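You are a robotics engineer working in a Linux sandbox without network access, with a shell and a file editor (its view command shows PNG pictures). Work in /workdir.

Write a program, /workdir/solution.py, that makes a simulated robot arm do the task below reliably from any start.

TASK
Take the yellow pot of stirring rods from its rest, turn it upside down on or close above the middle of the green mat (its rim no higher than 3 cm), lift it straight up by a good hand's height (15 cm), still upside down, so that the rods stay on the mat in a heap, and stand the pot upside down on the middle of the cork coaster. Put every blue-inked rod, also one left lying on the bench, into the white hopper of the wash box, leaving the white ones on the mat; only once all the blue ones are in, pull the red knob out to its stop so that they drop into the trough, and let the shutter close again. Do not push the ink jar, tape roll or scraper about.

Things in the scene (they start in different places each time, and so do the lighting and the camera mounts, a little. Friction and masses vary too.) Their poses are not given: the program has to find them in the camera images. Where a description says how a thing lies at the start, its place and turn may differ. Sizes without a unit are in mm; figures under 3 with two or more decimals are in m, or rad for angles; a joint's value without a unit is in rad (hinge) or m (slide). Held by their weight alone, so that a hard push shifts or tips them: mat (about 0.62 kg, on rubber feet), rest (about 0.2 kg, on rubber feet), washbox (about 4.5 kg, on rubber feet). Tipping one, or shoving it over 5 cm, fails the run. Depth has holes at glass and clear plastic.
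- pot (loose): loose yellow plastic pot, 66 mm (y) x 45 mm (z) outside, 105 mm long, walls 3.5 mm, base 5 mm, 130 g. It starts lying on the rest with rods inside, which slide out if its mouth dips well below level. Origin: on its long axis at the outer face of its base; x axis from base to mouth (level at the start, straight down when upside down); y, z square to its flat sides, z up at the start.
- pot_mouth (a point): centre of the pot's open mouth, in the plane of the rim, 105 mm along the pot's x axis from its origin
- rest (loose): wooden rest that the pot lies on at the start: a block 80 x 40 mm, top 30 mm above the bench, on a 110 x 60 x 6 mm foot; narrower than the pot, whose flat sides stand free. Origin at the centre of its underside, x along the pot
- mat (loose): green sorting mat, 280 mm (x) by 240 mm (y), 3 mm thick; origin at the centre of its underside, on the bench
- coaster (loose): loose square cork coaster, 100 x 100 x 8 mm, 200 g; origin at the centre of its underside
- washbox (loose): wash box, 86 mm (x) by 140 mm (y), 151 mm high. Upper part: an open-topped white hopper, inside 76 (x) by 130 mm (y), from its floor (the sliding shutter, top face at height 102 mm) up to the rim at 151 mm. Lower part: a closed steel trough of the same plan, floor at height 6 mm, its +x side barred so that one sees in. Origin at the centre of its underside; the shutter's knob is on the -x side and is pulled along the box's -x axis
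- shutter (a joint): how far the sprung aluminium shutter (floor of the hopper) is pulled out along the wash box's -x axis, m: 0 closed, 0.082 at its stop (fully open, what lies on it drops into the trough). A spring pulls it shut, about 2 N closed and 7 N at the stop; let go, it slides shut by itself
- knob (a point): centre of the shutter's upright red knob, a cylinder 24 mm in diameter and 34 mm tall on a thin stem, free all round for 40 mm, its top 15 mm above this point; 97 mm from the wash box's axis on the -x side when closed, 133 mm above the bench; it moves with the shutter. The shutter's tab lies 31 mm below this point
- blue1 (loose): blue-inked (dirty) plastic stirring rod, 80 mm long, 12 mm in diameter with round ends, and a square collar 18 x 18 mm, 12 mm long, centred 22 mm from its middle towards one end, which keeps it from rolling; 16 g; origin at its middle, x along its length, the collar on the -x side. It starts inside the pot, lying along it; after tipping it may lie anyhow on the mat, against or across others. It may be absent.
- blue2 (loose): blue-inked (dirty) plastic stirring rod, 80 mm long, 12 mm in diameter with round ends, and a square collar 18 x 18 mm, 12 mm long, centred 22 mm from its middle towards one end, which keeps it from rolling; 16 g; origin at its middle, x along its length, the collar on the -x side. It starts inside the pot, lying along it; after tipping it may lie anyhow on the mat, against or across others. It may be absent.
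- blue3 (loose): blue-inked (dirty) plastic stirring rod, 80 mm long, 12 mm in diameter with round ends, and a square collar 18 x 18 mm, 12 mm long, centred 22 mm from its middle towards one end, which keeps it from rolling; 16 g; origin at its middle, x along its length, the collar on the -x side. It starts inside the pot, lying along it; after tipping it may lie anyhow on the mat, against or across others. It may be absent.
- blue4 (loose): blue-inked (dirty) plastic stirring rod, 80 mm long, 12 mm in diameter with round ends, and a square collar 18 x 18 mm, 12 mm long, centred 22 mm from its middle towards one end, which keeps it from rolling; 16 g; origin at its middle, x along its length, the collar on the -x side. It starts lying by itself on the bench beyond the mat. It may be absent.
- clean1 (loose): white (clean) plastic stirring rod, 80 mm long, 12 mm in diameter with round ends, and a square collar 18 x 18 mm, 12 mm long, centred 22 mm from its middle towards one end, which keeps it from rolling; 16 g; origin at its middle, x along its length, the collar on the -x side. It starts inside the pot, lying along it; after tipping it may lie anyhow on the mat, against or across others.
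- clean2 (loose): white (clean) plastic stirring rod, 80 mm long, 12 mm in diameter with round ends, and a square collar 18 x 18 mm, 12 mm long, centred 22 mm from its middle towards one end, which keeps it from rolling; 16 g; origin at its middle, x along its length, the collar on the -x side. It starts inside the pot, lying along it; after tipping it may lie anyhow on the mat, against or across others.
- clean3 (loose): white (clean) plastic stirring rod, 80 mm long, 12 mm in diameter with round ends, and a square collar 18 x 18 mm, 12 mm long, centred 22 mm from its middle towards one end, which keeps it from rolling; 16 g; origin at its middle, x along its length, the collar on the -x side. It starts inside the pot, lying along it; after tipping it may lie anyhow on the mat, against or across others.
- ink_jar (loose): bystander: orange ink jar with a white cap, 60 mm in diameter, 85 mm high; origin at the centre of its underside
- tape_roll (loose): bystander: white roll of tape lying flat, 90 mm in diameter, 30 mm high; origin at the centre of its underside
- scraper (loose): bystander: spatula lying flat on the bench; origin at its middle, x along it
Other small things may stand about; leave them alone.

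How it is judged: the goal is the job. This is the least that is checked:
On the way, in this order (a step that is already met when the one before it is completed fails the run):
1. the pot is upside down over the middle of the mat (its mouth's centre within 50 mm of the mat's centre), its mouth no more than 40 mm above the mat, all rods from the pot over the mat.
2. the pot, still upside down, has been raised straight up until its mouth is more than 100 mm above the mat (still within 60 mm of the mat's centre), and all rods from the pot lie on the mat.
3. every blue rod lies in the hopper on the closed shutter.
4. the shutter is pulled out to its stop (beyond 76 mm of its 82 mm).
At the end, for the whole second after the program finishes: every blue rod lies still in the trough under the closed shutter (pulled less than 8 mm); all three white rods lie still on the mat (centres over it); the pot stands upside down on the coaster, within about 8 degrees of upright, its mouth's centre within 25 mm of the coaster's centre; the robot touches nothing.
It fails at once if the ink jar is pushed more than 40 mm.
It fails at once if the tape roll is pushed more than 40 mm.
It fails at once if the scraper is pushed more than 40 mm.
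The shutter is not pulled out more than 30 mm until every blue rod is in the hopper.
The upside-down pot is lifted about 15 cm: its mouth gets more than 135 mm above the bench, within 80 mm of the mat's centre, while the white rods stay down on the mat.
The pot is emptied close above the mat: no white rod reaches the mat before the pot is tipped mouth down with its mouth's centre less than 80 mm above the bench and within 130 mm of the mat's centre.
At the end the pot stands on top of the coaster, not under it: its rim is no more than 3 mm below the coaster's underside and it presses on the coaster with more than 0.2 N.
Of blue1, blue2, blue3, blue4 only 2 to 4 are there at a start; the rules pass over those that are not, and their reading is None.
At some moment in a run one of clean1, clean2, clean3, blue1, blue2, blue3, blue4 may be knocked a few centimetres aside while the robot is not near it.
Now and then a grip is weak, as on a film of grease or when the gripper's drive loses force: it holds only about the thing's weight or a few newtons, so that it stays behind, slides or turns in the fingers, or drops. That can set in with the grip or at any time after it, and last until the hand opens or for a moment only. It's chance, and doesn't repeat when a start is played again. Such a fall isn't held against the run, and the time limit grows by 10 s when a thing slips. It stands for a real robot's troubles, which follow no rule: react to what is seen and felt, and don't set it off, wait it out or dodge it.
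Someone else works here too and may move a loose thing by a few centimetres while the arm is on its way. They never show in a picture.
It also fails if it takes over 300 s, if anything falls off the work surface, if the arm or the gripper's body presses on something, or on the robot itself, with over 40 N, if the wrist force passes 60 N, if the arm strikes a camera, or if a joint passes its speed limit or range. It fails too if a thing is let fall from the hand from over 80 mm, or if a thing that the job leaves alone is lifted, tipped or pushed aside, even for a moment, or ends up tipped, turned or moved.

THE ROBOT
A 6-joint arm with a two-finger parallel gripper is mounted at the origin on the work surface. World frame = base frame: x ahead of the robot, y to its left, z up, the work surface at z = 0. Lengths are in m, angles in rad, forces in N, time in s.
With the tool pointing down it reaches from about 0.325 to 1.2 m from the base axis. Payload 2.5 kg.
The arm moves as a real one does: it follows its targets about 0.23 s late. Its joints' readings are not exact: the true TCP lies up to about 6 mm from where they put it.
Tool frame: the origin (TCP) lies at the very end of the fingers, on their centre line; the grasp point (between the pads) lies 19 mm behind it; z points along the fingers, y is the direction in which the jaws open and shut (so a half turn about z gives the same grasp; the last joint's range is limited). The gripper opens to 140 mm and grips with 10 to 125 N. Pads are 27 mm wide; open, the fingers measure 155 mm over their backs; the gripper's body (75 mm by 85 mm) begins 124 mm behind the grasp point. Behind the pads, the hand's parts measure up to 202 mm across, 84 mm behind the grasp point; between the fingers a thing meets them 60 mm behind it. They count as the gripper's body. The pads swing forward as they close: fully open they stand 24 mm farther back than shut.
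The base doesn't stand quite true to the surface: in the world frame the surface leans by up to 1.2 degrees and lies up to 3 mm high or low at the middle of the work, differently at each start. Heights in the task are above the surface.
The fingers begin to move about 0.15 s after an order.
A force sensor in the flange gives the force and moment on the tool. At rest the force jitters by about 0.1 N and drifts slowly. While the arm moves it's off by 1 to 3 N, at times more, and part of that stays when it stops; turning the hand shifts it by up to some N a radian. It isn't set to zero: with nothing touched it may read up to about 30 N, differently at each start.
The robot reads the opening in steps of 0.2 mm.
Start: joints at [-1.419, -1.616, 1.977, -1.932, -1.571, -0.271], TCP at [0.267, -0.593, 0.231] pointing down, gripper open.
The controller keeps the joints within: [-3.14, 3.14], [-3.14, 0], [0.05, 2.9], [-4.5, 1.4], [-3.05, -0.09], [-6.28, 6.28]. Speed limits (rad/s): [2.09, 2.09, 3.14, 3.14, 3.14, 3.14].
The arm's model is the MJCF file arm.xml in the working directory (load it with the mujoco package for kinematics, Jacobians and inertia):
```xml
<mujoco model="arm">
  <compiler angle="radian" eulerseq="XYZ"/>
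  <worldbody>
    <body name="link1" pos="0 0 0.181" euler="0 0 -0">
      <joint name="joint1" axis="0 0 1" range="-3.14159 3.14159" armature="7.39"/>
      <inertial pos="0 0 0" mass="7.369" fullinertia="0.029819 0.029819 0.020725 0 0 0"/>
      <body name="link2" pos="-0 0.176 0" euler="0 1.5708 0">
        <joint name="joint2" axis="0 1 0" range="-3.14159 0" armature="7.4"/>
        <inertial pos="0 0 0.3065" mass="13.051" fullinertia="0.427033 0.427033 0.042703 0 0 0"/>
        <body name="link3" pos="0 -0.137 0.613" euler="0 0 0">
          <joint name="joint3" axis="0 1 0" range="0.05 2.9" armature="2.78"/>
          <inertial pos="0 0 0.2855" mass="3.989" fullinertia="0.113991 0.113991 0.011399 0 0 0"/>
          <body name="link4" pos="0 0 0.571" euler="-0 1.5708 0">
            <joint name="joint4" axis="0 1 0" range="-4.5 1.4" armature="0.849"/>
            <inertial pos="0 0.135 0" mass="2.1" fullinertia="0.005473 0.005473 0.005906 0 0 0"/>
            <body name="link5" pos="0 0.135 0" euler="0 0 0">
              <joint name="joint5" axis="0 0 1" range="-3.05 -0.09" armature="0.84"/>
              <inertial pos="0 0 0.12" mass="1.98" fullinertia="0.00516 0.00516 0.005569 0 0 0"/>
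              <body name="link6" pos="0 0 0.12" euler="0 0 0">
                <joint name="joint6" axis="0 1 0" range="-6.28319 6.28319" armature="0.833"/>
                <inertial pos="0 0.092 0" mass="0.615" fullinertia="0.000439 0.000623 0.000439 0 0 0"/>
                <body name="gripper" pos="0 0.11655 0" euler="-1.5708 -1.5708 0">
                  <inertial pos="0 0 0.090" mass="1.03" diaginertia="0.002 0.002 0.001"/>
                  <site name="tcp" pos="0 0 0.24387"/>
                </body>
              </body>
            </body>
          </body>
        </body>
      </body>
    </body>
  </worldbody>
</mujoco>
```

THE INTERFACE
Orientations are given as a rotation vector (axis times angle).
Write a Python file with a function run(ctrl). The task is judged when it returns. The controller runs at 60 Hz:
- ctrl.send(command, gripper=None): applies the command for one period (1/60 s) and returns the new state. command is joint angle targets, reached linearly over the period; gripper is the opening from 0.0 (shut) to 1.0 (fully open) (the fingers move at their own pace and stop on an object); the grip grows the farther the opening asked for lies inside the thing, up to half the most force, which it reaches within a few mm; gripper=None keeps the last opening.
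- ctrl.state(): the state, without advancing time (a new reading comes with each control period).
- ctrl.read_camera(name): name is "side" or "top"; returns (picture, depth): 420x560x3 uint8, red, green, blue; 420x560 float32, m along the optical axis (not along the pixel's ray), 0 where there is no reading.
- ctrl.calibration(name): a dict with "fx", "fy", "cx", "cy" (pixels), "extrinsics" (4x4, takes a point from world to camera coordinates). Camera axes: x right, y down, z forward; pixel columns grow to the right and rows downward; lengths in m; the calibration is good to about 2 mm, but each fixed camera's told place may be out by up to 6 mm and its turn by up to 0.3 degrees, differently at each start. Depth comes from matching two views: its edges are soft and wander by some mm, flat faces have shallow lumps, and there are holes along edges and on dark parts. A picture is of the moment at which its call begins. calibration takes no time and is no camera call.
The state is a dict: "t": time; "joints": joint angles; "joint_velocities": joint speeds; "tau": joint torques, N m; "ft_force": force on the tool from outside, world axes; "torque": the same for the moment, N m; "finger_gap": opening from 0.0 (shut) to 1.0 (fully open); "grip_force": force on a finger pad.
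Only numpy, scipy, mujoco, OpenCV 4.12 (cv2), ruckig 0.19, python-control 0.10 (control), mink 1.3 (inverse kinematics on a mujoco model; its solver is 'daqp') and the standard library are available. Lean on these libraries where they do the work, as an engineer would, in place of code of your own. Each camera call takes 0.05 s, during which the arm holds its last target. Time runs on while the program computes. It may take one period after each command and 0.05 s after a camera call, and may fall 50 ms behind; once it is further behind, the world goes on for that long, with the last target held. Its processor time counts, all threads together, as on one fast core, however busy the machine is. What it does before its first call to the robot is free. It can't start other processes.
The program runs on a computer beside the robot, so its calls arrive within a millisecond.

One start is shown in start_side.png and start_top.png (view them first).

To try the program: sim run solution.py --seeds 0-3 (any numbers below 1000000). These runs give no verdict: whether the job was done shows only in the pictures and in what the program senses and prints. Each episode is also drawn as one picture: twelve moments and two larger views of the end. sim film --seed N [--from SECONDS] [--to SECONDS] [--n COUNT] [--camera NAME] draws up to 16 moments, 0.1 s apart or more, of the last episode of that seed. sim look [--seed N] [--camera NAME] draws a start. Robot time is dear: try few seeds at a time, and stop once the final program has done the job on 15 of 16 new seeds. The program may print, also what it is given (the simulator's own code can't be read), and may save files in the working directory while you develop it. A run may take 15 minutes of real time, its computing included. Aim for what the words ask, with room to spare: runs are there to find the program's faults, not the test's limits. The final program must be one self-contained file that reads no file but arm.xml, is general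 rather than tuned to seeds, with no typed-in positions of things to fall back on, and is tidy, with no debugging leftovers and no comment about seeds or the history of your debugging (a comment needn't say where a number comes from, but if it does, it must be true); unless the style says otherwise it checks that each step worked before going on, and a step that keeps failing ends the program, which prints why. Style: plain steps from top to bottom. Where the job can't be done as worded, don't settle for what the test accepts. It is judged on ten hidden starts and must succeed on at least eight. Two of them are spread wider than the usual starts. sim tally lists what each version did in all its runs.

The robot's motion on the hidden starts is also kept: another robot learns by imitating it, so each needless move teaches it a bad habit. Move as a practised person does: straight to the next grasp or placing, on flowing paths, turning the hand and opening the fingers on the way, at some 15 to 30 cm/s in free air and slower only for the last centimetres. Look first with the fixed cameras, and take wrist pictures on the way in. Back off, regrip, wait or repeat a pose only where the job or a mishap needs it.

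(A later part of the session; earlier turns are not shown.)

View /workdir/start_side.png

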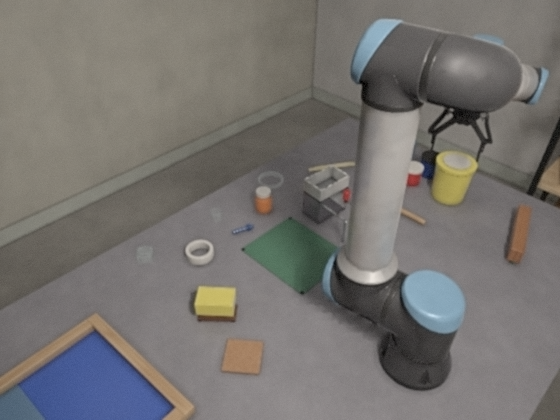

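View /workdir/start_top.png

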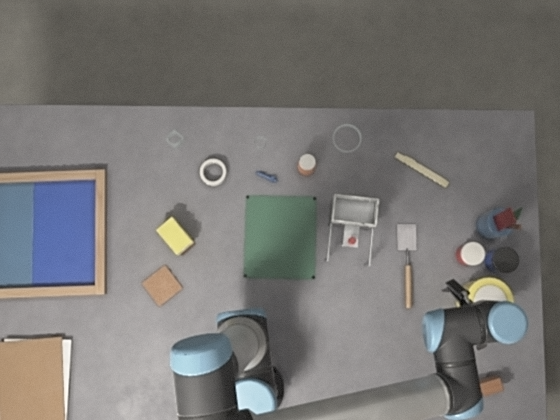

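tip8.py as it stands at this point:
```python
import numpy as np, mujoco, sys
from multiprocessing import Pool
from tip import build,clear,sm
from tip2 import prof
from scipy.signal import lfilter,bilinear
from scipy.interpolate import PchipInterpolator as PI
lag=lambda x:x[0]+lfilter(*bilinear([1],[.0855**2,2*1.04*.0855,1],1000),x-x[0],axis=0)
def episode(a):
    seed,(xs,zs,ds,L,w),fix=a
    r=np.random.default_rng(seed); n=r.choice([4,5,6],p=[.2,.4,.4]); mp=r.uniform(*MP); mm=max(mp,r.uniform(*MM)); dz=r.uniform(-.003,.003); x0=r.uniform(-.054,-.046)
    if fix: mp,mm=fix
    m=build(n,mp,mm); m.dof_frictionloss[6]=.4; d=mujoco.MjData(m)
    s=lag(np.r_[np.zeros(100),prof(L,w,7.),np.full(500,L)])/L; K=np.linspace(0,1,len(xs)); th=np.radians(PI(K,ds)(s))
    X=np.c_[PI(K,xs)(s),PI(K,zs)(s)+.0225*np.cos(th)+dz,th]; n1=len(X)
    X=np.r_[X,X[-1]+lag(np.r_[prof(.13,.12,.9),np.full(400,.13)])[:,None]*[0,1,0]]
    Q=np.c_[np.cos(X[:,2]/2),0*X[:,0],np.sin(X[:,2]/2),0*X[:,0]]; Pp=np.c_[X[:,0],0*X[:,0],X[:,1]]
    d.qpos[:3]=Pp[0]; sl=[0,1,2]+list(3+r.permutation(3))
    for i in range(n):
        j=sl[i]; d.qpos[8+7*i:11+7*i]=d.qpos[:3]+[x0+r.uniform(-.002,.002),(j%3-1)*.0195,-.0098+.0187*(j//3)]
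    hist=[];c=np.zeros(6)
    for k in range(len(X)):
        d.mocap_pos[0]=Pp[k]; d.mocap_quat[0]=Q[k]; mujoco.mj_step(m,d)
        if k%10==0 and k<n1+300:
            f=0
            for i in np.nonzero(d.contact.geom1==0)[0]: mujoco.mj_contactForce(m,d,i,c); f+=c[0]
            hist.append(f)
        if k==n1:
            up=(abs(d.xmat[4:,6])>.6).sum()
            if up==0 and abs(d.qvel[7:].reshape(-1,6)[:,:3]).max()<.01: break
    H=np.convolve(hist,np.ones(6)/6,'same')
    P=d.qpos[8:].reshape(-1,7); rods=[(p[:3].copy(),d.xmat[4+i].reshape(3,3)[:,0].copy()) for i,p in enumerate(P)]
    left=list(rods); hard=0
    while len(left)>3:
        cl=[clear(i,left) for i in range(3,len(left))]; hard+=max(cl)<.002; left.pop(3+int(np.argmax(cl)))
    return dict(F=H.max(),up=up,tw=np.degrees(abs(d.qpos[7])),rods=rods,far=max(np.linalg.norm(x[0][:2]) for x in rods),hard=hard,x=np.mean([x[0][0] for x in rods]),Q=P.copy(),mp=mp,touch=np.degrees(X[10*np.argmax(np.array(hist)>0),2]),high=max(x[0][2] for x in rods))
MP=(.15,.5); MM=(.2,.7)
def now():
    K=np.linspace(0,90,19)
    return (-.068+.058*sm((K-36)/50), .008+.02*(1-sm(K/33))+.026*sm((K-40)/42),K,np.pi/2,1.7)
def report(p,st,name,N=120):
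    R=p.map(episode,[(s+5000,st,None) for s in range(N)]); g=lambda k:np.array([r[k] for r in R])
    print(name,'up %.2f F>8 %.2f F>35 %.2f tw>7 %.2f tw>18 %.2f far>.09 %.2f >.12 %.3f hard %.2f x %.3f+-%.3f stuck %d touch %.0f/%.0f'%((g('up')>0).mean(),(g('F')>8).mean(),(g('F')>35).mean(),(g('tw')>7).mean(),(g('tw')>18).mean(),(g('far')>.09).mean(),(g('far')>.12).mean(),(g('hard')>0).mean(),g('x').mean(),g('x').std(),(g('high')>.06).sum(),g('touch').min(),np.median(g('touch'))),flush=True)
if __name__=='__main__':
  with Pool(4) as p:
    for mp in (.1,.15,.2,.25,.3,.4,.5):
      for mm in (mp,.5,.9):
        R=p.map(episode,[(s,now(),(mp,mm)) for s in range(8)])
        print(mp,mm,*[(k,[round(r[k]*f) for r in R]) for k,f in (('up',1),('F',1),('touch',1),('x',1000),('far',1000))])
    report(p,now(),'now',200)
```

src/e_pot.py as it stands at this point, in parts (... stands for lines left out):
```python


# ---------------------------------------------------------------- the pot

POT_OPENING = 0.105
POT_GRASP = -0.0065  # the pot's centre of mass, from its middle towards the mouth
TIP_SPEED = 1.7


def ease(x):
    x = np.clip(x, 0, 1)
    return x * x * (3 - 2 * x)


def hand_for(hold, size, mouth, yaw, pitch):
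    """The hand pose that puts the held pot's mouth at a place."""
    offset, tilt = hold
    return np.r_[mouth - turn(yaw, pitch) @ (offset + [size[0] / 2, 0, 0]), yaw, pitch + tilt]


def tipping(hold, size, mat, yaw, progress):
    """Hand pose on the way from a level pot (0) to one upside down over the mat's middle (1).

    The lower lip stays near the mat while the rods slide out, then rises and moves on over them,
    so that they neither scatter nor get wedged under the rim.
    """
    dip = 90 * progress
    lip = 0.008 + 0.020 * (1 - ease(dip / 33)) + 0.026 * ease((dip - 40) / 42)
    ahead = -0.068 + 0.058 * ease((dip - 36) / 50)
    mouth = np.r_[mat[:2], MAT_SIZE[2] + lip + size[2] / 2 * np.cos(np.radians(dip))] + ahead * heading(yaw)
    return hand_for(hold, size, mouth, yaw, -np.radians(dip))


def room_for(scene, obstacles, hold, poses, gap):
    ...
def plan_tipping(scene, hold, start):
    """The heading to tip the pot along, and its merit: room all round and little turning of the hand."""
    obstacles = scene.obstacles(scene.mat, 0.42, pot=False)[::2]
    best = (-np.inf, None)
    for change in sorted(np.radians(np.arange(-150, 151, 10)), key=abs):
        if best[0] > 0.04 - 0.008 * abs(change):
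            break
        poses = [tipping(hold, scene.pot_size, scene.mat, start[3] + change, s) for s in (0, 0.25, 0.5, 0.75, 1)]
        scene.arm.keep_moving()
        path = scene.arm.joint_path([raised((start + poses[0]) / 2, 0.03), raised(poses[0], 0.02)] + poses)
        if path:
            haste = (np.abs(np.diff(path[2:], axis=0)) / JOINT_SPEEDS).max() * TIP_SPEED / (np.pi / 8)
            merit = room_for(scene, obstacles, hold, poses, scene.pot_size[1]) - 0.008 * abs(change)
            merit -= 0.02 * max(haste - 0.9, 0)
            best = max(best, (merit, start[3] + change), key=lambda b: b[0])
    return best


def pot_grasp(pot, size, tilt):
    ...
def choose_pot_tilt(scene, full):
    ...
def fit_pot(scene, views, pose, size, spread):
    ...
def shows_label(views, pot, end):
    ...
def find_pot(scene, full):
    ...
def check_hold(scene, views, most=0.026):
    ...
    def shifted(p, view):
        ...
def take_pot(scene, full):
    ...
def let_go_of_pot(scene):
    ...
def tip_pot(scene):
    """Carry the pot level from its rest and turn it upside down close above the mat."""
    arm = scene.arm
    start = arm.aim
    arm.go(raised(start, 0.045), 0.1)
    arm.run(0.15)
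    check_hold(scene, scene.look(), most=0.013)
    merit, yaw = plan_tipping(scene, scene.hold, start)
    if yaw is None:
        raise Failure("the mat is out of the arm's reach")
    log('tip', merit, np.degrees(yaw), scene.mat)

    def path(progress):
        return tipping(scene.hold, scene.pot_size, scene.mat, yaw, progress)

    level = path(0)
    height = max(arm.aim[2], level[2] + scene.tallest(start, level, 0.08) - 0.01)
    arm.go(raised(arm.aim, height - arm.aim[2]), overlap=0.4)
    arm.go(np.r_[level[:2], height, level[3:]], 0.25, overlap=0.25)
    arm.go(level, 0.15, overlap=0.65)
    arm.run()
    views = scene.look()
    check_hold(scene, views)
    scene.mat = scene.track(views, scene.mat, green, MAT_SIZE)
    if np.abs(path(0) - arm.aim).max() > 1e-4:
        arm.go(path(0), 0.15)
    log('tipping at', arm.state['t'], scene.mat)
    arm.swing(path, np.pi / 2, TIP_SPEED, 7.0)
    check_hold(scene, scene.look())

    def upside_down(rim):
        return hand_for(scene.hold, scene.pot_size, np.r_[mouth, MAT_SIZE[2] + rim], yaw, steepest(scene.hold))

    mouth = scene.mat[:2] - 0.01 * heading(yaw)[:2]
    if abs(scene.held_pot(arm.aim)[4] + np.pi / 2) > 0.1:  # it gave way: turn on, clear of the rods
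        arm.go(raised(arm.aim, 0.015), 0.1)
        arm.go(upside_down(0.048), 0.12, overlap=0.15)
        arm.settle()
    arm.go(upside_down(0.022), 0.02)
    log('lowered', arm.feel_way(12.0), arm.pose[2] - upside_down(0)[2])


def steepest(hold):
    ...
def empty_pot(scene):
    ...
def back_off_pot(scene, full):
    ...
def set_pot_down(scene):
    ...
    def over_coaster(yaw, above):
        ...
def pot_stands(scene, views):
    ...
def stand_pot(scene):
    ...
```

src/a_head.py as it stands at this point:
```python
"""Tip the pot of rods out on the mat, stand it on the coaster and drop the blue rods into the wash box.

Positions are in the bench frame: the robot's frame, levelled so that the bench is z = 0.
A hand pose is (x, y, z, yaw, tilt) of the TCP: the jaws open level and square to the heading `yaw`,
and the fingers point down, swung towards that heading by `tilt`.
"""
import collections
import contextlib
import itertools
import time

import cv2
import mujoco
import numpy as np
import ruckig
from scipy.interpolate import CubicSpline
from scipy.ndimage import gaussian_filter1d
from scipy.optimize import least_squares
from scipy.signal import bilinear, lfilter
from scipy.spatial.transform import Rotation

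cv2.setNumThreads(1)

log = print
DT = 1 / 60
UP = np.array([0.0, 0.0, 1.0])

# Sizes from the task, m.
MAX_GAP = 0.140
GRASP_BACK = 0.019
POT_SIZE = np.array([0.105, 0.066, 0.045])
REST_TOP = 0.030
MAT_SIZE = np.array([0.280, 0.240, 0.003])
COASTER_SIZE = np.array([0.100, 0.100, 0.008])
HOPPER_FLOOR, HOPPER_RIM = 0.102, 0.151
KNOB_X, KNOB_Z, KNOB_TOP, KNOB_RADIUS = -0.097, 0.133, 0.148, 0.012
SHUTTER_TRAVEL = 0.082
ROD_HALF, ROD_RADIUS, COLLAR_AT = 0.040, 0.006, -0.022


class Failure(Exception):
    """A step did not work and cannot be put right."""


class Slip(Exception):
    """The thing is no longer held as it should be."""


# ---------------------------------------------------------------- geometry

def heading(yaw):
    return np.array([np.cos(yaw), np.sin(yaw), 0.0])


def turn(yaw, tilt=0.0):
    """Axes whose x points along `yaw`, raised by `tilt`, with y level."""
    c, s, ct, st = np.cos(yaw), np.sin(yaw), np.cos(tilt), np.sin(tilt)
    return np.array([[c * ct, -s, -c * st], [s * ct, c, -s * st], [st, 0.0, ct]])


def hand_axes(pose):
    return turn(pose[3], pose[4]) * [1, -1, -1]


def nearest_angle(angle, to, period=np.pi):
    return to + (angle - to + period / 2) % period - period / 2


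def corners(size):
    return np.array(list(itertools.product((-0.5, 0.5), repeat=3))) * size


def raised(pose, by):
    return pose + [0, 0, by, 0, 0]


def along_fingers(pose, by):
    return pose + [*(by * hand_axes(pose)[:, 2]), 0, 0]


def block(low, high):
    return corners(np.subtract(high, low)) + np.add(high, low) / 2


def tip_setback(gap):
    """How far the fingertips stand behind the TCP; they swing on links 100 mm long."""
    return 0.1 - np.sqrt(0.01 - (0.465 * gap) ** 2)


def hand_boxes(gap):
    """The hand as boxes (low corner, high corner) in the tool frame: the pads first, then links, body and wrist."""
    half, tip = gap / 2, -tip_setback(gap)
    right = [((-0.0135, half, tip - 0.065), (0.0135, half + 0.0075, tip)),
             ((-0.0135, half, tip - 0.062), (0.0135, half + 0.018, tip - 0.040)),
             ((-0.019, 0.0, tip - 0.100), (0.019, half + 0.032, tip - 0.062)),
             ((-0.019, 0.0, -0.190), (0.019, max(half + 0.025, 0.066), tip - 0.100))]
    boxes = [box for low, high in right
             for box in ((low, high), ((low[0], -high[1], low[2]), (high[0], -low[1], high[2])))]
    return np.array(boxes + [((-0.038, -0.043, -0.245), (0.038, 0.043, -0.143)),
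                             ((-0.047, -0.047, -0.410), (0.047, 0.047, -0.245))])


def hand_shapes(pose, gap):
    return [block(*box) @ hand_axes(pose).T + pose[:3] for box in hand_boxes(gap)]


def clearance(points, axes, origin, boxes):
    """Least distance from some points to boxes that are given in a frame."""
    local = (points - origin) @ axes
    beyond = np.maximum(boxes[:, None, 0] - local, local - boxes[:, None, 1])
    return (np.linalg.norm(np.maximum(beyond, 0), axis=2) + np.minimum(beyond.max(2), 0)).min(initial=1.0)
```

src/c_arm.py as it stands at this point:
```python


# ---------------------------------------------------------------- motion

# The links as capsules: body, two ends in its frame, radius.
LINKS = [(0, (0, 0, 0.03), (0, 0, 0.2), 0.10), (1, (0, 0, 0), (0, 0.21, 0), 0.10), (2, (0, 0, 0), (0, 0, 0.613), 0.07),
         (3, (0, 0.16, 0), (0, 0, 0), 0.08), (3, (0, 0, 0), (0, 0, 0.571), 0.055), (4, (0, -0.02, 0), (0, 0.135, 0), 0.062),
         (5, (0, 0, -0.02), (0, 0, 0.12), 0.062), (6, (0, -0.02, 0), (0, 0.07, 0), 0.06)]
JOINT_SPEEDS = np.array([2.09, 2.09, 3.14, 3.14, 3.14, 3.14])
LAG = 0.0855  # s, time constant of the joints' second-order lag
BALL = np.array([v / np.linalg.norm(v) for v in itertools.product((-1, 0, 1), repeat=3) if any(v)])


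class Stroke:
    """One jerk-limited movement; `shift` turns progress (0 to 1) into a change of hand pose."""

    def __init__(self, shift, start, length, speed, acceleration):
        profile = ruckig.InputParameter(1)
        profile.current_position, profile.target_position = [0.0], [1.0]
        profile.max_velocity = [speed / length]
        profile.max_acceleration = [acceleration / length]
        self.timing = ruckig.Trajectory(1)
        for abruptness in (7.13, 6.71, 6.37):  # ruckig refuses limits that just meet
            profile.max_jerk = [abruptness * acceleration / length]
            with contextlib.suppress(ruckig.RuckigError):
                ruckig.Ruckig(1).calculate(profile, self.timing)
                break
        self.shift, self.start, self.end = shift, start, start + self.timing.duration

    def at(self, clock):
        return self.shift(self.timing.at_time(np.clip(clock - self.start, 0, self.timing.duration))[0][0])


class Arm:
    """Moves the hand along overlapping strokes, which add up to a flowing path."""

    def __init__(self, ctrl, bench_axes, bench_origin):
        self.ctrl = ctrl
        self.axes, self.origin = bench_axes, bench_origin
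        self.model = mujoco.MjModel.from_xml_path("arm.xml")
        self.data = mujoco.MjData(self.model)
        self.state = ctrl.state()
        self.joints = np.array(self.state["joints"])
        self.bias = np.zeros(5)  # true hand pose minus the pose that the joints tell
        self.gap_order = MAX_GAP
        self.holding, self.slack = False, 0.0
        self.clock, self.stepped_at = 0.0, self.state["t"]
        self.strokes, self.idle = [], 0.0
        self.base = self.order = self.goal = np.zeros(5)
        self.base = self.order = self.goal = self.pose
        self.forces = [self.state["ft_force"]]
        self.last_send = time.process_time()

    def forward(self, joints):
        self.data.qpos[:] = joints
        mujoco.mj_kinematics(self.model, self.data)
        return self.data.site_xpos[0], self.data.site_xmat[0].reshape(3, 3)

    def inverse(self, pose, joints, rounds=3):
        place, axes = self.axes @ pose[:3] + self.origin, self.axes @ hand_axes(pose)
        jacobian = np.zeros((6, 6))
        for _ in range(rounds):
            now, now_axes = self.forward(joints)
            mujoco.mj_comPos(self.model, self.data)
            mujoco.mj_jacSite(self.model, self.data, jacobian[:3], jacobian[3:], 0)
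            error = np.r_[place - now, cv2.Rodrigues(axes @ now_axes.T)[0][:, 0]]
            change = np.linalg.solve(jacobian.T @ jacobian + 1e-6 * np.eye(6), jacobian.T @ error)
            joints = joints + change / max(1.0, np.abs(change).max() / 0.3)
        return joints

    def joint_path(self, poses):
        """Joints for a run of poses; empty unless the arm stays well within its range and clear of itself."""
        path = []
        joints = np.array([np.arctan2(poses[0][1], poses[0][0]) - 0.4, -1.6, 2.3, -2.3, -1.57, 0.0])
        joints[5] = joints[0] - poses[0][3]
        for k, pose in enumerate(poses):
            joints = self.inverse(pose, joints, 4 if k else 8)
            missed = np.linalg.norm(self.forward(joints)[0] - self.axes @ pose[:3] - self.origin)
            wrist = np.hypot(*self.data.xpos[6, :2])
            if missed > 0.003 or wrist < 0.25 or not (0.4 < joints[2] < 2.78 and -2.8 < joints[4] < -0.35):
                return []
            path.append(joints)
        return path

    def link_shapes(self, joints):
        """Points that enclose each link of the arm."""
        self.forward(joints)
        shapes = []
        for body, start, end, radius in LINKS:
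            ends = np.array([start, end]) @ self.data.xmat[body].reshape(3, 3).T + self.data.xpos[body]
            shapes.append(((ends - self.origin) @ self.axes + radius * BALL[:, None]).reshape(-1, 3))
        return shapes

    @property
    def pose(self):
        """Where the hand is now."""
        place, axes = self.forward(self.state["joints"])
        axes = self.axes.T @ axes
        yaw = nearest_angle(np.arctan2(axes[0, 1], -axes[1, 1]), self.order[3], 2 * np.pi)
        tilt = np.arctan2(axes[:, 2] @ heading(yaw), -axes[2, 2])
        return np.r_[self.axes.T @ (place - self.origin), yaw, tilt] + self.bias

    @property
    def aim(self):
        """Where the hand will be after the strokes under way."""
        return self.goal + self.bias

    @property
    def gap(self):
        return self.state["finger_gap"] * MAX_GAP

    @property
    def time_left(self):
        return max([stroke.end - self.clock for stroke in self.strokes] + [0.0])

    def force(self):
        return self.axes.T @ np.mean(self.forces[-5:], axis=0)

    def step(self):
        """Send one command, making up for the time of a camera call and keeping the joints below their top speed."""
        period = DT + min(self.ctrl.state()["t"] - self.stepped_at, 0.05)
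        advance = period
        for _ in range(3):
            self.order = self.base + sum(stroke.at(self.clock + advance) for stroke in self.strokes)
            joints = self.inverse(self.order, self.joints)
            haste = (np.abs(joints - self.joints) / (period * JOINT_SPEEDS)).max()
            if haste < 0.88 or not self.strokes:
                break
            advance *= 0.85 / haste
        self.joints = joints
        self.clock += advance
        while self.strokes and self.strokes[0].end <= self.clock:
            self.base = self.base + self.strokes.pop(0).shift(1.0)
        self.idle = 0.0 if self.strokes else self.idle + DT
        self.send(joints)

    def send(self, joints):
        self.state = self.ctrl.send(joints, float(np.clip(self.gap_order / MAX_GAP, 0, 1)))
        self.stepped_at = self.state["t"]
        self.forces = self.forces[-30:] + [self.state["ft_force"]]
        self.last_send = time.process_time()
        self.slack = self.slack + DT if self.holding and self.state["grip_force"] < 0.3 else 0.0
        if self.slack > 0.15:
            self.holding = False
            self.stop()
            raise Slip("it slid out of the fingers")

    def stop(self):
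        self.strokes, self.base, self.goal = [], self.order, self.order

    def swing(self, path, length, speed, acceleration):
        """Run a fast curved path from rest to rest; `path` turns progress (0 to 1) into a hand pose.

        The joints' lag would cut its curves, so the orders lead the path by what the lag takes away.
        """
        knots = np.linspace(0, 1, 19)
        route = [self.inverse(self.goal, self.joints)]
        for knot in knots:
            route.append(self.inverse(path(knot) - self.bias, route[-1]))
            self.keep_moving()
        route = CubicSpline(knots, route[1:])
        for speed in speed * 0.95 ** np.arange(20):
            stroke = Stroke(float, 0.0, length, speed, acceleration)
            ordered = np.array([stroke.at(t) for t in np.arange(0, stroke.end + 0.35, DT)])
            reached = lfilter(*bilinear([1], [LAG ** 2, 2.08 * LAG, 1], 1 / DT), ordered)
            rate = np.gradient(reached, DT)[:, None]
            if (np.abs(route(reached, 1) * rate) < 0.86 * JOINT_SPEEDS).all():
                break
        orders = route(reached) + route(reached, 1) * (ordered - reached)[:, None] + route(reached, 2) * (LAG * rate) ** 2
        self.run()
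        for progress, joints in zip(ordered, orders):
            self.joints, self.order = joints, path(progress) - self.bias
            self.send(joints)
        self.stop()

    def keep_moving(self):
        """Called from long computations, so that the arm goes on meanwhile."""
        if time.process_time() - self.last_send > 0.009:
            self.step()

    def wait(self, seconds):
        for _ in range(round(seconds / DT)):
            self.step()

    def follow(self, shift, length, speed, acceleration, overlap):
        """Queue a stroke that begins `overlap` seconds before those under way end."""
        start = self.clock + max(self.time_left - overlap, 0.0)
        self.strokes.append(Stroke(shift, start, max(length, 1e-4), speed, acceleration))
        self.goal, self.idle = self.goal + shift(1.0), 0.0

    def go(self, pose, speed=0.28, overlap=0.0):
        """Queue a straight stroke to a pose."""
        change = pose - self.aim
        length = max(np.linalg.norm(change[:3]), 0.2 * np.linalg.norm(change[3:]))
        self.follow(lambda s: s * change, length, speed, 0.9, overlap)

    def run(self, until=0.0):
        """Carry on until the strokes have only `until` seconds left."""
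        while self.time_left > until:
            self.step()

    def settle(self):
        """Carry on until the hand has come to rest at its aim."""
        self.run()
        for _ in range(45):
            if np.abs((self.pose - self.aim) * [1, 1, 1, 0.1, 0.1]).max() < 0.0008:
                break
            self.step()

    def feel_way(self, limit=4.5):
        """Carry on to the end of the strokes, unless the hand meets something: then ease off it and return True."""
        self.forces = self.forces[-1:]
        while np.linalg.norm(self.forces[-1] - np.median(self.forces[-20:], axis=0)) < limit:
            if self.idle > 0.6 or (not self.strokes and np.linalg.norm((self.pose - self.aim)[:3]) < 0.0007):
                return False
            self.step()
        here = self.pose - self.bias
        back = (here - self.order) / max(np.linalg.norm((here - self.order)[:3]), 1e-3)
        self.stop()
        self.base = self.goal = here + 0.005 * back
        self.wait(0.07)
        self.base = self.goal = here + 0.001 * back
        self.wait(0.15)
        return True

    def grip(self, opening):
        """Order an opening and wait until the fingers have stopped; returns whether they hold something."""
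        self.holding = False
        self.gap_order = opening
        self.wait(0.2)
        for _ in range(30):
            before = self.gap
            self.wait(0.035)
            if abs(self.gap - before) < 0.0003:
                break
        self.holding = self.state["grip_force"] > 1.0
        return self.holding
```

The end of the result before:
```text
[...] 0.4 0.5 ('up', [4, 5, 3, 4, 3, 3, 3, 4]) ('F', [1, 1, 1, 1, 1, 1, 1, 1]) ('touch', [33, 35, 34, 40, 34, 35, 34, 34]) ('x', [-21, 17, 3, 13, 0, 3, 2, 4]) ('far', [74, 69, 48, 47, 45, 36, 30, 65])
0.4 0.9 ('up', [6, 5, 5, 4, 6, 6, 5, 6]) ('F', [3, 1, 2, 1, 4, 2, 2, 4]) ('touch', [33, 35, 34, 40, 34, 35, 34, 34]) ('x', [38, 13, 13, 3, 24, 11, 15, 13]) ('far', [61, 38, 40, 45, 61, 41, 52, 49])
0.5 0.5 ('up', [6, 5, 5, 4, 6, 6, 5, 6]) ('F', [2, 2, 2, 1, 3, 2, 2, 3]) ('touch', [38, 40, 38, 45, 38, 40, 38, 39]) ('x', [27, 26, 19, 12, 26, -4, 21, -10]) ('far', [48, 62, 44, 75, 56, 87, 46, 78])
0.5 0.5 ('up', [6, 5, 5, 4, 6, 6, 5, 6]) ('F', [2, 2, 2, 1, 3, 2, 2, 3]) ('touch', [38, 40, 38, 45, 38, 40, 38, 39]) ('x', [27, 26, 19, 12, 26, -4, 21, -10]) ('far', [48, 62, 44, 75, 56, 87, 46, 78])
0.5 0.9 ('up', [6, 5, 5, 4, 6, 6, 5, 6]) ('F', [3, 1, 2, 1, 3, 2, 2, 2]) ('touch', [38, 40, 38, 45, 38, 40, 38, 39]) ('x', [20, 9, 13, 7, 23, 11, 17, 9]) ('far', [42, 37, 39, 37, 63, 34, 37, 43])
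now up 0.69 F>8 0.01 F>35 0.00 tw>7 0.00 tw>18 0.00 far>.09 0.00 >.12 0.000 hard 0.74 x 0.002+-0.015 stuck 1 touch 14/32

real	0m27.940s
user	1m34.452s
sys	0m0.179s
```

```bash
cd /workdir; python - <<'E'
s=open('tip8.py').read()
s=s.replace("m.dof_frictionloss[6]=.4;","m.dof_frictionloss[6]=.4; m.geom_solref[:]=SOL; m.geom_solref[1:6]=(.005,1);m.geom_priority[1:6]=0;")
s=s.replace("MP=(.15,.5); MM=(.2,.7)","MP=(.18,.5); MM=(.2,.75); SOL=(.004,.3)")
s=s[:s.index("if __name__")]
open('tip8.py','w').write(s)
E
cat > tip9.py <<'E'
import tip8
from tip8 import *
if __name__=='__main__':
  for sol in [(.002,1),(.004,.5),(.004,.3),(.008,.2),(.008,.12)]:
    tip8.SOL=sol
    with Pool(4) as p:
        for fix in ((.25,.25),(.5,.5),(.35,.8)):
            R=p.map(episode,[(s,now(),fix) for s in range(32)]); print(sol,fix,sum(r['up']>0 for r in R),np.sort([round(r['far']*1000) for r in R])[[8,16,24,28,30,31]])
E
python tip9.py
```

```text
(0.002, 1) (0.25, 0.25) 1 [56 62 76 84 88 93]
(0.002, 1) (0.5, 0.5) 32 [47 60 73 82 84 91]
(0.002, 1) (0.35, 0.8) 32 [ 59  75  95 102 110 124]
(0.004, 0.5) (0.25, 0.25) 3 [52 61 80 86 87 89]
(0.004, 0.5) (0.5, 0.5) 32 [ 51  69  81 106 114 115]
(0.004, 0.5) (0.35, 0.8) 32 [ 51  59  71  79  83 109]
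(0.004, 0.3) (0.25, 0.25) 1 [46 59 69 74 78 88]
(0.004, 0.3) (0.5, 0.5) 32 [ 55  61  76  79 103 106]
(0.004, 0.3) (0.35, 0.8) 32 [54 61 70 75 84 86]
(0.008, 0.2) (0.25, 0.25) 0 [53 60 70 76 80 87]
(0.008, 0.2) (0.5, 0.5) 32 [ 68  74  86  92  95 131]
(0.008, 0.2) (0.35, 0.8) 32 [ 61  68  80  92  93 105]
(0.008, 0.12) (0.25, 0.25) 0 [ 65  79  93 105 108 117]
(0.008, 0.12) (0.5, 0.5) 32 [ 88 104 116 132 146 153]
(0.008, 0.12) (0.35, 0.8) 32 [ 92 103 120 127 136 140]
```

```bash
cd /workdir; sed -i 's/SOL=(.004,.3)/SOL=(.008,.17)/' tip8.py; cat > tip9.py <<'E'
from tip8 import *
def st(v):
    inc=v[14:19]; ds=np.r_[0,22.5,22.5+np.cumsum(inc),90]; ds=np.maximum(ds,90-22.5*np.arange(7,-1,-1)); ds=np.minimum(ds,90)
    return (v[:8],np.r_[.027,v[8:14],.024],ds,np.radians(22.5*7),1.75)
lo=np.r_[[-.095]*7,-.025,[.006]*6,[0]*5]; hi=np.r_[[.06]*7,.015,[.042]*6,[22.5]*5]
def cost(r): return r['F']/30+min(r['tw'],25)/10+np.clip((r['far']-.075)/.02,0,3)+.25*min(r['hard'],2)+3*(r['high']>.06)+.5*(r['up']>0)+.1*r['up']
if __name__=='__main__':
  with Pool(4) as p:
   report(p,now(),'now',200)
   for mu in ([-.03,-.03,-.03,-.045,-.07,-.07,-.04,-.022, .016,.016,.025,.03,.03,.027, 12,3,5,12,18],
              [-.0,-.0,-.005,-.03,-.055,-.06,-.04,-.022, .022,.025,.03,.03,.03,.027, 18,3,3,10,16]):
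    mu=np.array(mu,float); sd=np.r_[[.012]*7,.005,[.005]*6,[4]*5]; r=np.random.default_rng(0)
    for g in range(12):
        E=r.normal(size=(14,19)); V=np.clip(mu+sd*np.r_[E,-E],lo,hi)
        R=p.map(episode,[(g*100+s,st(v),None) for v in V for s in range(20)])
        C=np.array([cost(x) for x in R]).reshape(28,20).mean(1); b=np.argsort(C)[:7]
        mu=V[b].mean(0); sd=.8*sd+.2*V[b].std(0); print(g,C[b].mean().round(2),C.mean().round(2),flush=True)
    print([np.round(x,3).tolist() for x in st(mu)]); report(p,st(mu),'',200)
E
time python tip9.py
```

```text
now up 0.82 F>8 0.01 F>35 0.00 tw>7 0.00 tw>18 0.00 far>.09 0.15 >.12 0.005 hard 0.43 x 0.007+-0.013 stuck 0 touch 14/32
0 0.54 1.56
1 0.35 0.69
2 0.23 0.47
3 0.24 0.81
4 0.26 0.68
5 0.1 0.23
6 0.2 0.42
7 0.22 0.42
8 0.14 0.25
9 0.2 0.3
10 0.17 0.25
11 0.3 0.87
[[-0.027, -0.038, -0.022, -0.054, -0.067, -0.091, -0.061, -0.014], [0.027, 0.018, 0.01, 0.025, 0.037, 0.024, 0.024, 0.024], [0.0, 22.5, 35.031, 37.401, 41.263, 47.673, 68.714, 90.0], 2.749, 1.75]
 up 0.05 F>8 0.04 F>35 0.01 tw>7 0.00 tw>18 0.00 far>.09 0.04 >.12 0.000 hard 0.14 x -0.012+-0.024 stuck 0 touch 15/32
0 0.56 1.59
1 0.41 0.83
2 0.22 0.51
3 0.18 0.52
4 0.4 0.75
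5 0.14 0.29
6 0.28 0.48
7 0.18 0.33
8 0.09 0.21
9 0.19 0.29
10 0.13 0.23
11 0.17 0.36
[[0.02, 0.002, -0.026, -0.018, -0.051, -0.082, -0.053, -0.01], [0.027, 0.015, 0.011, 0.03, 0.033, 0.041, 0.025, 0.024], [0.0, 22.5, 42.516, 44.909, 48.758, 55.333, 73.577, 90.0], 2.749, 1.75]
 up 0.01 F>8 0.03 F>35 0.01 tw>7 0.01 tw>18 0.01 far>.09 0.03 >.12 0.005 hard 0.17 x -0.014+-0.022 stuck 0 touch 10/34

real	14m59.995s
user	57m54.672s
sys	0m1.231s
```

```bash
cd /workdir; cat > tip10.py <<'E'
from tip8 import *
import tip8
def S(x,z,d,w=1.75): return (np.array(x)/1000,np.array(z)/1000,np.array(d,float),np.radians(22.5*(len(x)-1)),w)
V={
'A':S([-15,-15,-18,-28,-52,-72,-50,-10],[27,16,11,24,34,36,33,32],[0,22.5,41,45,48,54,72,90]),
'B':S([-10,-10,-12,-22,-48,-70,-48,-12],[27,16,11,22,30,32,32,32],[0,22.5,41,45,48,54,72,90]),
'C':S([-10,-10,-12,-22,-48,-70,-48,-12],[27,18,14,26,30,30,30,30],[0,22.5,41,45,48,54,72,90]),
'D':S([-10,-10,-14,-40,-68,-50,-12],[27,16,13,28,34,33,32],[0,22.5,41,46,52,70,90]),
'E':S([-10,-10,-12,-22,-48,-70,-48,-12],[27,16,11,24,34,38,34,32],[0,22.5,44,51,54,58,73,90]),
'F':S([0,0,-5,-22,-50,-72,-55,-22],[27,16,11,22,30,30,28,26],[0,22.5,40,43,45,50,70,90]),
'G':S([-10,-10,-12,-22,-48,-70,-48,-12],[27,16,11,22,30,32,32,32],[0,22.5,41,45,48,54,72,90],1.4),
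}
if __name__=='__main__':
  with Pool(4) as p:
    for k,v in V.items(): report(p,v,k,240)
E
time python tip10.py
```

```text
A up 0.09 F>8 0.01 F>35 0.00 tw>7 0.00 tw>18 0.00 far>.09 0.04 >.12 0.000 hard 0.26 x -0.008+-0.023 stuck 0 touch 16/34
B up 0.05 F>8 0.02 F>35 0.00 tw>7 0.00 tw>18 0.00 far>.09 0.05 >.12 0.013 hard 0.20 x -0.005+-0.025 stuck 0 touch 15/34
C up 0.04 F>8 0.01 F>35 0.00 tw>7 0.00 tw>18 0.00 far>.09 0.05 >.12 0.008 hard 0.22 x -0.004+-0.025 stuck 0 touch 14/34
D up 0.11 F>8 0.02 F>35 0.01 tw>7 0.00 tw>18 0.00 far>.09 0.06 >.12 0.013 hard 0.28 x -0.003+-0.022 stuck 0 touch 11/34
E up 0.02 F>8 0.01 F>35 0.00 tw>7 0.00 tw>18 0.00 far>.09 0.05 >.12 0.004 hard 0.21 x -0.008+-0.027 stuck 0 touch 16/35
F up 0.00 F>8 0.02 F>35 0.00 tw>7 0.00 tw>18 0.00 far>.09 0.05 >.12 0.008 hard 0.17 x -0.002+-0.026 stuck 0 touch 15/33
G up 0.07 F>8 0.02 F>35 0.01 tw>7 0.01 tw>18 0.00 far>.09 0.04 >.12 0.004 hard 0.22 x -0.003+-0.025 stuck 0 touch 14/30

real	1m47.296s
user	6m50.822s
sys	0m0.327s
```

```bash
cd /workdir; cat > tip11.py <<'E'
from tip10 import *
v=S([-8,-8,-12,-30,-58,-78,-60,-22],[27,16,11,22,30,32,33,33],[0,22.5,40,43,45,50,70,90])
if __name__=='__main__':
  with Pool(4) as p:
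    report(p,v,'H',240)
    for fix in ((.18,.18),(.25,.25),(.35,.35),(.5,.5),(.3,.8),(.65,.65),(.8,.9)):
        R=p.map(episode,[(s,v,fix) for s in range(12)]); print(fix,*[(k,[round(r[k]*f) for r in R]) for k,f in (('up',1),('F',1),('x',1000),('far',1000))])
E
python tip11.py
python - <<'E'
p='/workdir/src/e_pot.py'; s=open(p).read()
a=s.index("TIP_SPEED = 1.7"); b=s.index("def hand_for")
s=s[:a]+'''TIP_SPEED = 1.7
# The way from a level pot to one upside down: how far the mouth dips (degrees), how far it is ahead of the mat's
# middle and how high its lower lip is. Half way the pot draws back off the rods, so that they come to lie flat;
# left standing, they would topple and scatter.
TIPPING = [(0, -0.008, 0.027), (22.5, -0.008, 0.016), (40, -0.012, 0.011), (43, -0.030, 0.022),
           (45, -0.058, 0.030), (50, -0.078, 0.032), (70, -0.060, 0.033), (90, -0.022, 0.033)]
TIPPING_KNOTS = np.linspace(0, 1, len(TIPPING))
TIPPING_CURVE = PchipInterpolator(TIPPING_KNOTS, TIPPING)
KNOT_ANGLE = np.pi / 8  # the most that the pot turns from one knot to the next


'''+s[b:]
a=s.index('    """Hand pose on the way from a level pot'); b=s.index("    mouth = np.r_[mat[:2], MAT_SIZE[2] + lip")
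s=s[:a]+'''    """Hand pose on the way from a level pot (0) to one upside down over the mat's middle (1)."""
    dip, ahead, lip = TIPPING_CURVE(progress)
'''+s[b:]
s=s.replace("for s in (0, 0.25, 0.5, 0.75, 1)]","for s in TIPPING_KNOTS]").replace("TIP_SPEED / (np.pi / 8)","TIP_SPEED / KNOT_ANGLE")
s=s.replace("merit = room_for(scene, obstacles, hold, poses, scene.pot_size[1])","merit = room_for(scene, obstacles, hold, poses[:3] + poses[5:], scene.pot_size[1])")
s=s.replace("arm.swing(path, np.pi / 2, TIP_SPEED, 7.0)","arm.swing(path, KNOT_ANGLE * (len(TIPPING) - 1), TIP_SPEED, 7.0)")
s=s.replace("mouth = scene.mat[:2] - 0.01 * heading(yaw)[:2]","mouth = scene.mat[:2] + TIPPING[-1][1] * heading(yaw)[:2]")
open(p,'w').write(s)
p='/workdir/src/a_head.py'; s=open(p).read()
s=s.replace("import CubicSpline","import CubicSpline, PchipInterpolator"); open(p,'w').write(s)
p='/workdir/src/c_arm.py'; s=open(p).read()
s=s.replace("np.linspace(0, 1, 19)","np.linspace(0, 1, 22)"); open(p,'w').write(s)
E
cat pick.py pick2.py | head -90
```

```text
H up 0.01 F>8 0.00 F>35 0.00 tw>7 0.00 tw>18 0.00 far>.09 0.05 >.12 0.008 hard 0.20 x -0.009+-0.027 stuck 0 touch 12/33
(0.18, 0.18) ('up', [0, 0, 0, 0, 0, 0, 0, 0, 0, 0, 0, 0]) ('F', [1, 1, 1, 1, 1, 2, 1, 2, 1, 1, 1, 1]) ('x', [84, 95, 91, 93, 74, 83, 77, 78, 74, 97, 86, 92]) ('far', [160, 135, 136, 111, 125, 130, 113, 165, 92, 143, 133, 133])
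(0.25, 0.25) ('up', [0, 0, 0, 0, 0, 0, 0, 0, 0, 0, 0, 0]) ('F', [1, 1, 1, 1, 1, 2, 1, 1, 1, 1, 1, 1]) ('x', [58, 56, 55, 59, 58, 52, 47, 40, 56, 67, 50, 56]) ('far', [107, 124, 86, 104, 112, 99, 104, 98, 106, 109, 86, 78])
(0.35, 0.35) ('up', [0, 0, 0, 0, 0, 0, 0, 0, 0, 0, 0, 0]) ('F', [1, 1, 1, 1, 2, 2, 1, 2, 1, 2, 1, 1]) ('x', [20, 27, 14, 28, 15, 16, 12, 17, 15, 13, 13, 21]) ('far', [78, 72, 56, 69, 77, 66, 58, 74, 63, 71, 68, 56])
(0.5, 0.5) ('up', [0, 0, 1, 0, 0, 0, 0, 0, 0, 0, 0, 0]) ('F', [1, 1, 1, 1, 1, 1, 1, 1, 1, 3, 1, 1]) ('x', [-19, -25, -37, -25, -29, -18, -27, -28, -36, -23, -25, -30]) ('far', [66, 81, 79, 63, 63, 59, 64, 65, 76, 62, 70, 55])
(0.3, 0.8) ('up', [0, 1, 0, 0, 0, 0, 0, 1, 0, 0, 0, 0]) ('F', [27, 1, 1, 1, 1, 1, 1, 2, 1, 1, 1, 1]) ('x', [-12, -44, -42, -32, -33, -39, -34, -32, -38, -30, -39, -43]) ('far', [91, 73, 58, 56, 67, 62, 66, 66, 56, 72, 65, 59])
(0.65, 0.65) ('up', [3, 0, 2, 1, 3, 1, 1, 3, 0, 2, 3, 0]) ('F', [2, 1, 1, 1, 2, 1, 1, 1, 1, 4, 2, 1]) ('x', [-22, -20, -18, -45, -18, -25, -21, -17, -36, -22, -9, -12]) ('far', [61, 58, 67, 70, 57, 59, 48, 75, 61, 51, 65, 41])
(0.8, 0.9) ('up', [3, 3, 3, 3, 4, 4, 3, 3, 3, 5, 3, 2]) ('F', [5, 2, 5, 4, 4, 4, 3, 7, 1, 148, 6, 2]) ('x', [-28, -22, -31, -20, -22, 3, -5, -28, -17, -31, -22, -7]) ('far', [65, 48, 79, 74, 76, 83, 89, 71, 65, 91, 82, 43])
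import os; os.environ['OMP_NUM_THREADS']=os.environ['OPENBLAS_NUM_THREADS']='1'
import lib; from lib import *
from multiprocessing import Pool
import tip5,tip6
def heap(s):
    r=tip5.episode((s,tip6.mk(F=.058,w=1.7,end=.024,ahead=-.01),None)); return r['Q'],r['mp'],r['touch']
def build(n,mp,mu):
    rods=''.join(f'<body><freejoint/><geom type="capsule" size=".006" fromto="-.034 0 0 .034 0 0" mass=".012" friction="{mp}"/><geom type="box" size=".006 .009 .009" pos="-.022 0 0" mass=".004" friction="{mp}"/></body>' for i in range(n))
    pad=lambda s,nm:f'<body><joint name="{nm}" type="slide" axis="0 {s} 0" armature=".5" damping="60"/><geom type="box" size=".0135 .00375 .033" pos="0 {s*.00375} .033" friction="{mu}" mass=".03"/></body>'
    return mujoco.MjModel.from_xml_string(f'''<mujoco><option timestep=".001" cone="elliptic" impratio="5" integrator="implicitfast"/><default><geom solref=".005 1" solimp=".95 .99 .001"/></default><worldbody>
<geom type="plane" size="1 1 1" friction="{mp}"/><body name="m" mocap="true"/><body name="h" gravcomp="1"><freejoint/><inertial pos="0 0 .03" mass="1" diaginertia=".05 .05 .05"/>{pad(1,'a')}{pad(-1,'b')}</body>{rods}</worldbody>
<equality><weld body1="m" body2="h" solref=".005 1"/><joint joint1="a" joint2="b" solref=".003 1"/></equality><actuator><position joint="a" kp="20000" forcerange="-40 40"/><position joint="b" kp="20000" forcerange="-40 40"/></actuator></mujoco>''')
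def trial(a):
    seed,(Q,mp,_),cfg=a; lib.__dict__.update(cfg); r=np.random.default_rng(seed); n=len(Q); m=build(n,mp,r.uniform(.6,1.2)); d=mujoco.MjData(m)
    d.qpos[9:]=Q.ravel(); S=dict(p=np.array([0,0,.1,0.]),g=.03)
    def force():
        f=0;c=np.zeros(6)
        for i in np.nonzero((d.contact.geom1==1)|(d.contact.geom1==2)|(d.contact.geom2==1)|(d.contact.geom2==2))[0]: mujoco.mj_contactForce(m,d,i,c); f+=c[0]
        return f
    def move(p,v,g=None,guard=False,tl=0):
        p0=S['p'].copy(); g0=S['g']; g=g0 if g is None else g; N=int(max(np.linalg.norm(p-p0)/v,abs(g-g0)/.25,.02)*200)
        for k in range(1,N+1):
            S['p']=p0+(p-p0)*k/N; S['g']=g0+(g-g0)*k/N; d.mocap_pos[0]=S['p'][:3]; d.mocap_quat[0]=Rotation.from_matrix(turn(S['p'][3],tl*k/N)).as_quat(scalar_first=True) if tl else d.mocap_quat[0]; d.ctrl[:]=S['g']/2; mujoco.mj_step(m,d,5)
            if guard and force()>12: move(S['p']+[0,0,.0007,0],.05); return True
    def put(p,g):
        S['p']=p;S['g']=g; d.qpos[:3]=d.mocap_pos[0]=p[:3]; d.qpos[3:7]=d.mocap_quat[0]=[np.cos(p[3]/2),0,0,np.sin(p[3]/2)]; d.qpos[7:9]=d.ctrl[:]=g/2; d.qvel[:8]=0
    put(np.array([0,0,.2,0]),.03); mujoco.mj_step(m,d,100); alive=list(range(n)); ev=[]; bias=r.normal(size=2)*.001; tried=[]
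    while len(alive)>3 and len(ev)<14:
        R=[]
        for i in alive:
            u=d.xmat[5+i].reshape(3,3)[:,0]; R.append(np.r_[d.xpos[5+i],np.arctan2(u[1],u[0]),np.arcsin(u[2])]+r.normal(size=5)*[.0008,.0008,.0015,.025,.03])
        G=[g for k in range(3,len(alive)) for g in rod_grasps(k,R,0.)]
        key=lambda g:g.merit-sum(.003*(np.linalg.norm(g.land[:2]-t)<.012) for t in tried)
        g=max(G,key=key); cov=[k for k in range(3) if lies_under(R[g.rod],R[k])]; W=False
        if lib.MODE=='aside' and cov: g=max([x for k in cov for x in rod_grasps(k,R,0.)],key=key); W=True
        tried.append(g.land[:2])
        off=np.r_[bias,r.normal()*.0006,0]; land=g.land[:4]+off; put(np.r_[land[:2],.045,land[3]],g.opening)
        hit=move(land,.03,guard=True); slide=np.any(g.land!=g.pose); kind='s' if slide else 'd'
        if hit and S['p'][2]>land[2]+.009: ev.append(kind+'-blocked'); continue
        if slide: move(np.r_[g.pose[:2]+bias,S['p'][2],land[3]],.05)
        move(S['p'],1,.009); mujoco.mj_step(m,d,150); gap=d.qpos[7:9].sum()
        if gap<.0105 or gap>.0225: ev.append(kind+('-miss' if gap<.0105 else '-two')); move(S['p'],1,max(g.opening,gap+.004)); move(S['p']+[0,0,.05,0],.1); mujoco.mj_step(m,d,300); continue
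        if lib.MODE=='tilt' and cov: sg=np.sign(g.along); move(S['p']+[*(sg*lib.PULL*heading(land[3])[:2]),.05,0],.06,tl=sg*lib.TILT)
        if lib.MODE=='side' and cov:
            sg=np.sign(g.along); p0=S['p'].copy(); move(p0+[*(sg*lib.PULL*heading(land[3])[:2]),.004,0],.15); mujoco.mj_step(m,d,100)
        move(S['p']+[0,0,.1,0],.12); move(S['p']+[.03,0,0,0],.15); mujoco.mj_step(m,d,300); up=[i for i in alive if d.xpos[5+i,2]>.06]
        if W:
            ev.append('aside' if len(up)==1 and up[0]<3 else 'aside-bad')
            for i in up: d.qpos[9+7*i:16+7*i]=[-.02,.075+.0*i,.012,1,0,0,0] if i%2 else [0,-.08-.015*i,.012,1,0,0,0]
            put(np.array([0,0,.2,0]),.03); mujoco.mj_step(m,d,200); continue
        ev.append(kind+('' if up and min(up)>=3 and len(up)==1 else '-lost' if not up else '-WHITE' if min(up)<3 else '-2blue'))
        if up and min(up)<3: return ev,0
        for i in up: alive.remove(i); d.qpos[9+7*i:12+7*i]=[.5+.1*i,.5,.01]
    return ev,max(np.abs(d.xpos[5+i,:2]).max() for i in range(3))
if __name__=='__main__':
  with Pool(4) as p:
    if not os.path.exists('data/heaps.pkl'): pickle.dump(p.map(heap,range(200)),open('data/heaps.pkl','wb'))
    H=pickle.load(open('data/heaps.pkl','rb')); print('first touch',np.percentile([h[2] for h in H],[0,10,50,100]))
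    for cfg in eval(sys.argv[1]):
        R=p.map(trial,[(i,h,cfg) for i,h in enumerate(H)]); ex=np.array([sum('-' in e for e in r[0]) for r in R])
        print(cfg,dict(sorted(collections.Counter(e for r in R for e in r[0]).items())),'extra',np.bincount(ex),'far',np.sum([r[1]>.11 for r in R]),flush=True)
import pick,inspect; from pick import *
import matplotlib; matplotlib.use('Agg'); import matplotlib.pyplot as plt
src=inspect.getsource(trial).replace("if up and min(up)<3: return ev,0","if up and min(up)<3: return ('W',R,g,[alive.index(u) for u in up],gap,ev)")
exec(src,pick.__dict__); H=pickle.load(open('data/heaps.pkl','rb'))
with Pool(4) as p: Rs=[r for r in p.map(pick.trial,[(i,h,eval(sys.argv[1])) for i,h in enumerate(H)]) if r[0]=='W']
fig,ax=plt.subplots(4,6,figsize=(18,12))
for a,(_,R,g,up,gap,ev) in zip(ax.ravel(),Rs):
    for j in np.argsort([r[2] for r in R]):
        B=rod_balls(R[j]); col='c' if j==g.rod else 'b' if j>=3 else 'orange' if j in up else 'w'
        for b,rr in zip(B,BALL_RADII): a.add_patch(plt.Circle(b[:2],rr,color=col,alpha=.8))
        for b in B[[0,-1]]: a.text(*b[:2],'%.0f'%(b[2]*1000),ha='center',va='center',color='r',fontsize=10)
    for P,c in ((g.land,'y'),(g.pose,'k')):
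        for s in hand_shapes(P,g.opening)[:2]: a.plot(*s[[0,2,6,4,0],:2].T,c)
    a.set_facecolor('g');a.set_aspect(1);a.set_xlim(-.07,.07);a.set_ylim(-.07,.07);a.set_xticks([]);a.set_yticks([]);a.set_title(f'{ev[-1]} {up} tip {g.pose[2]*1000:.0f} gap {gap*1000:.1f} m {g.merit*1000:.1f}')
plt.tight_layout();plt.savefig('pics/a.png',dpi=90)
```

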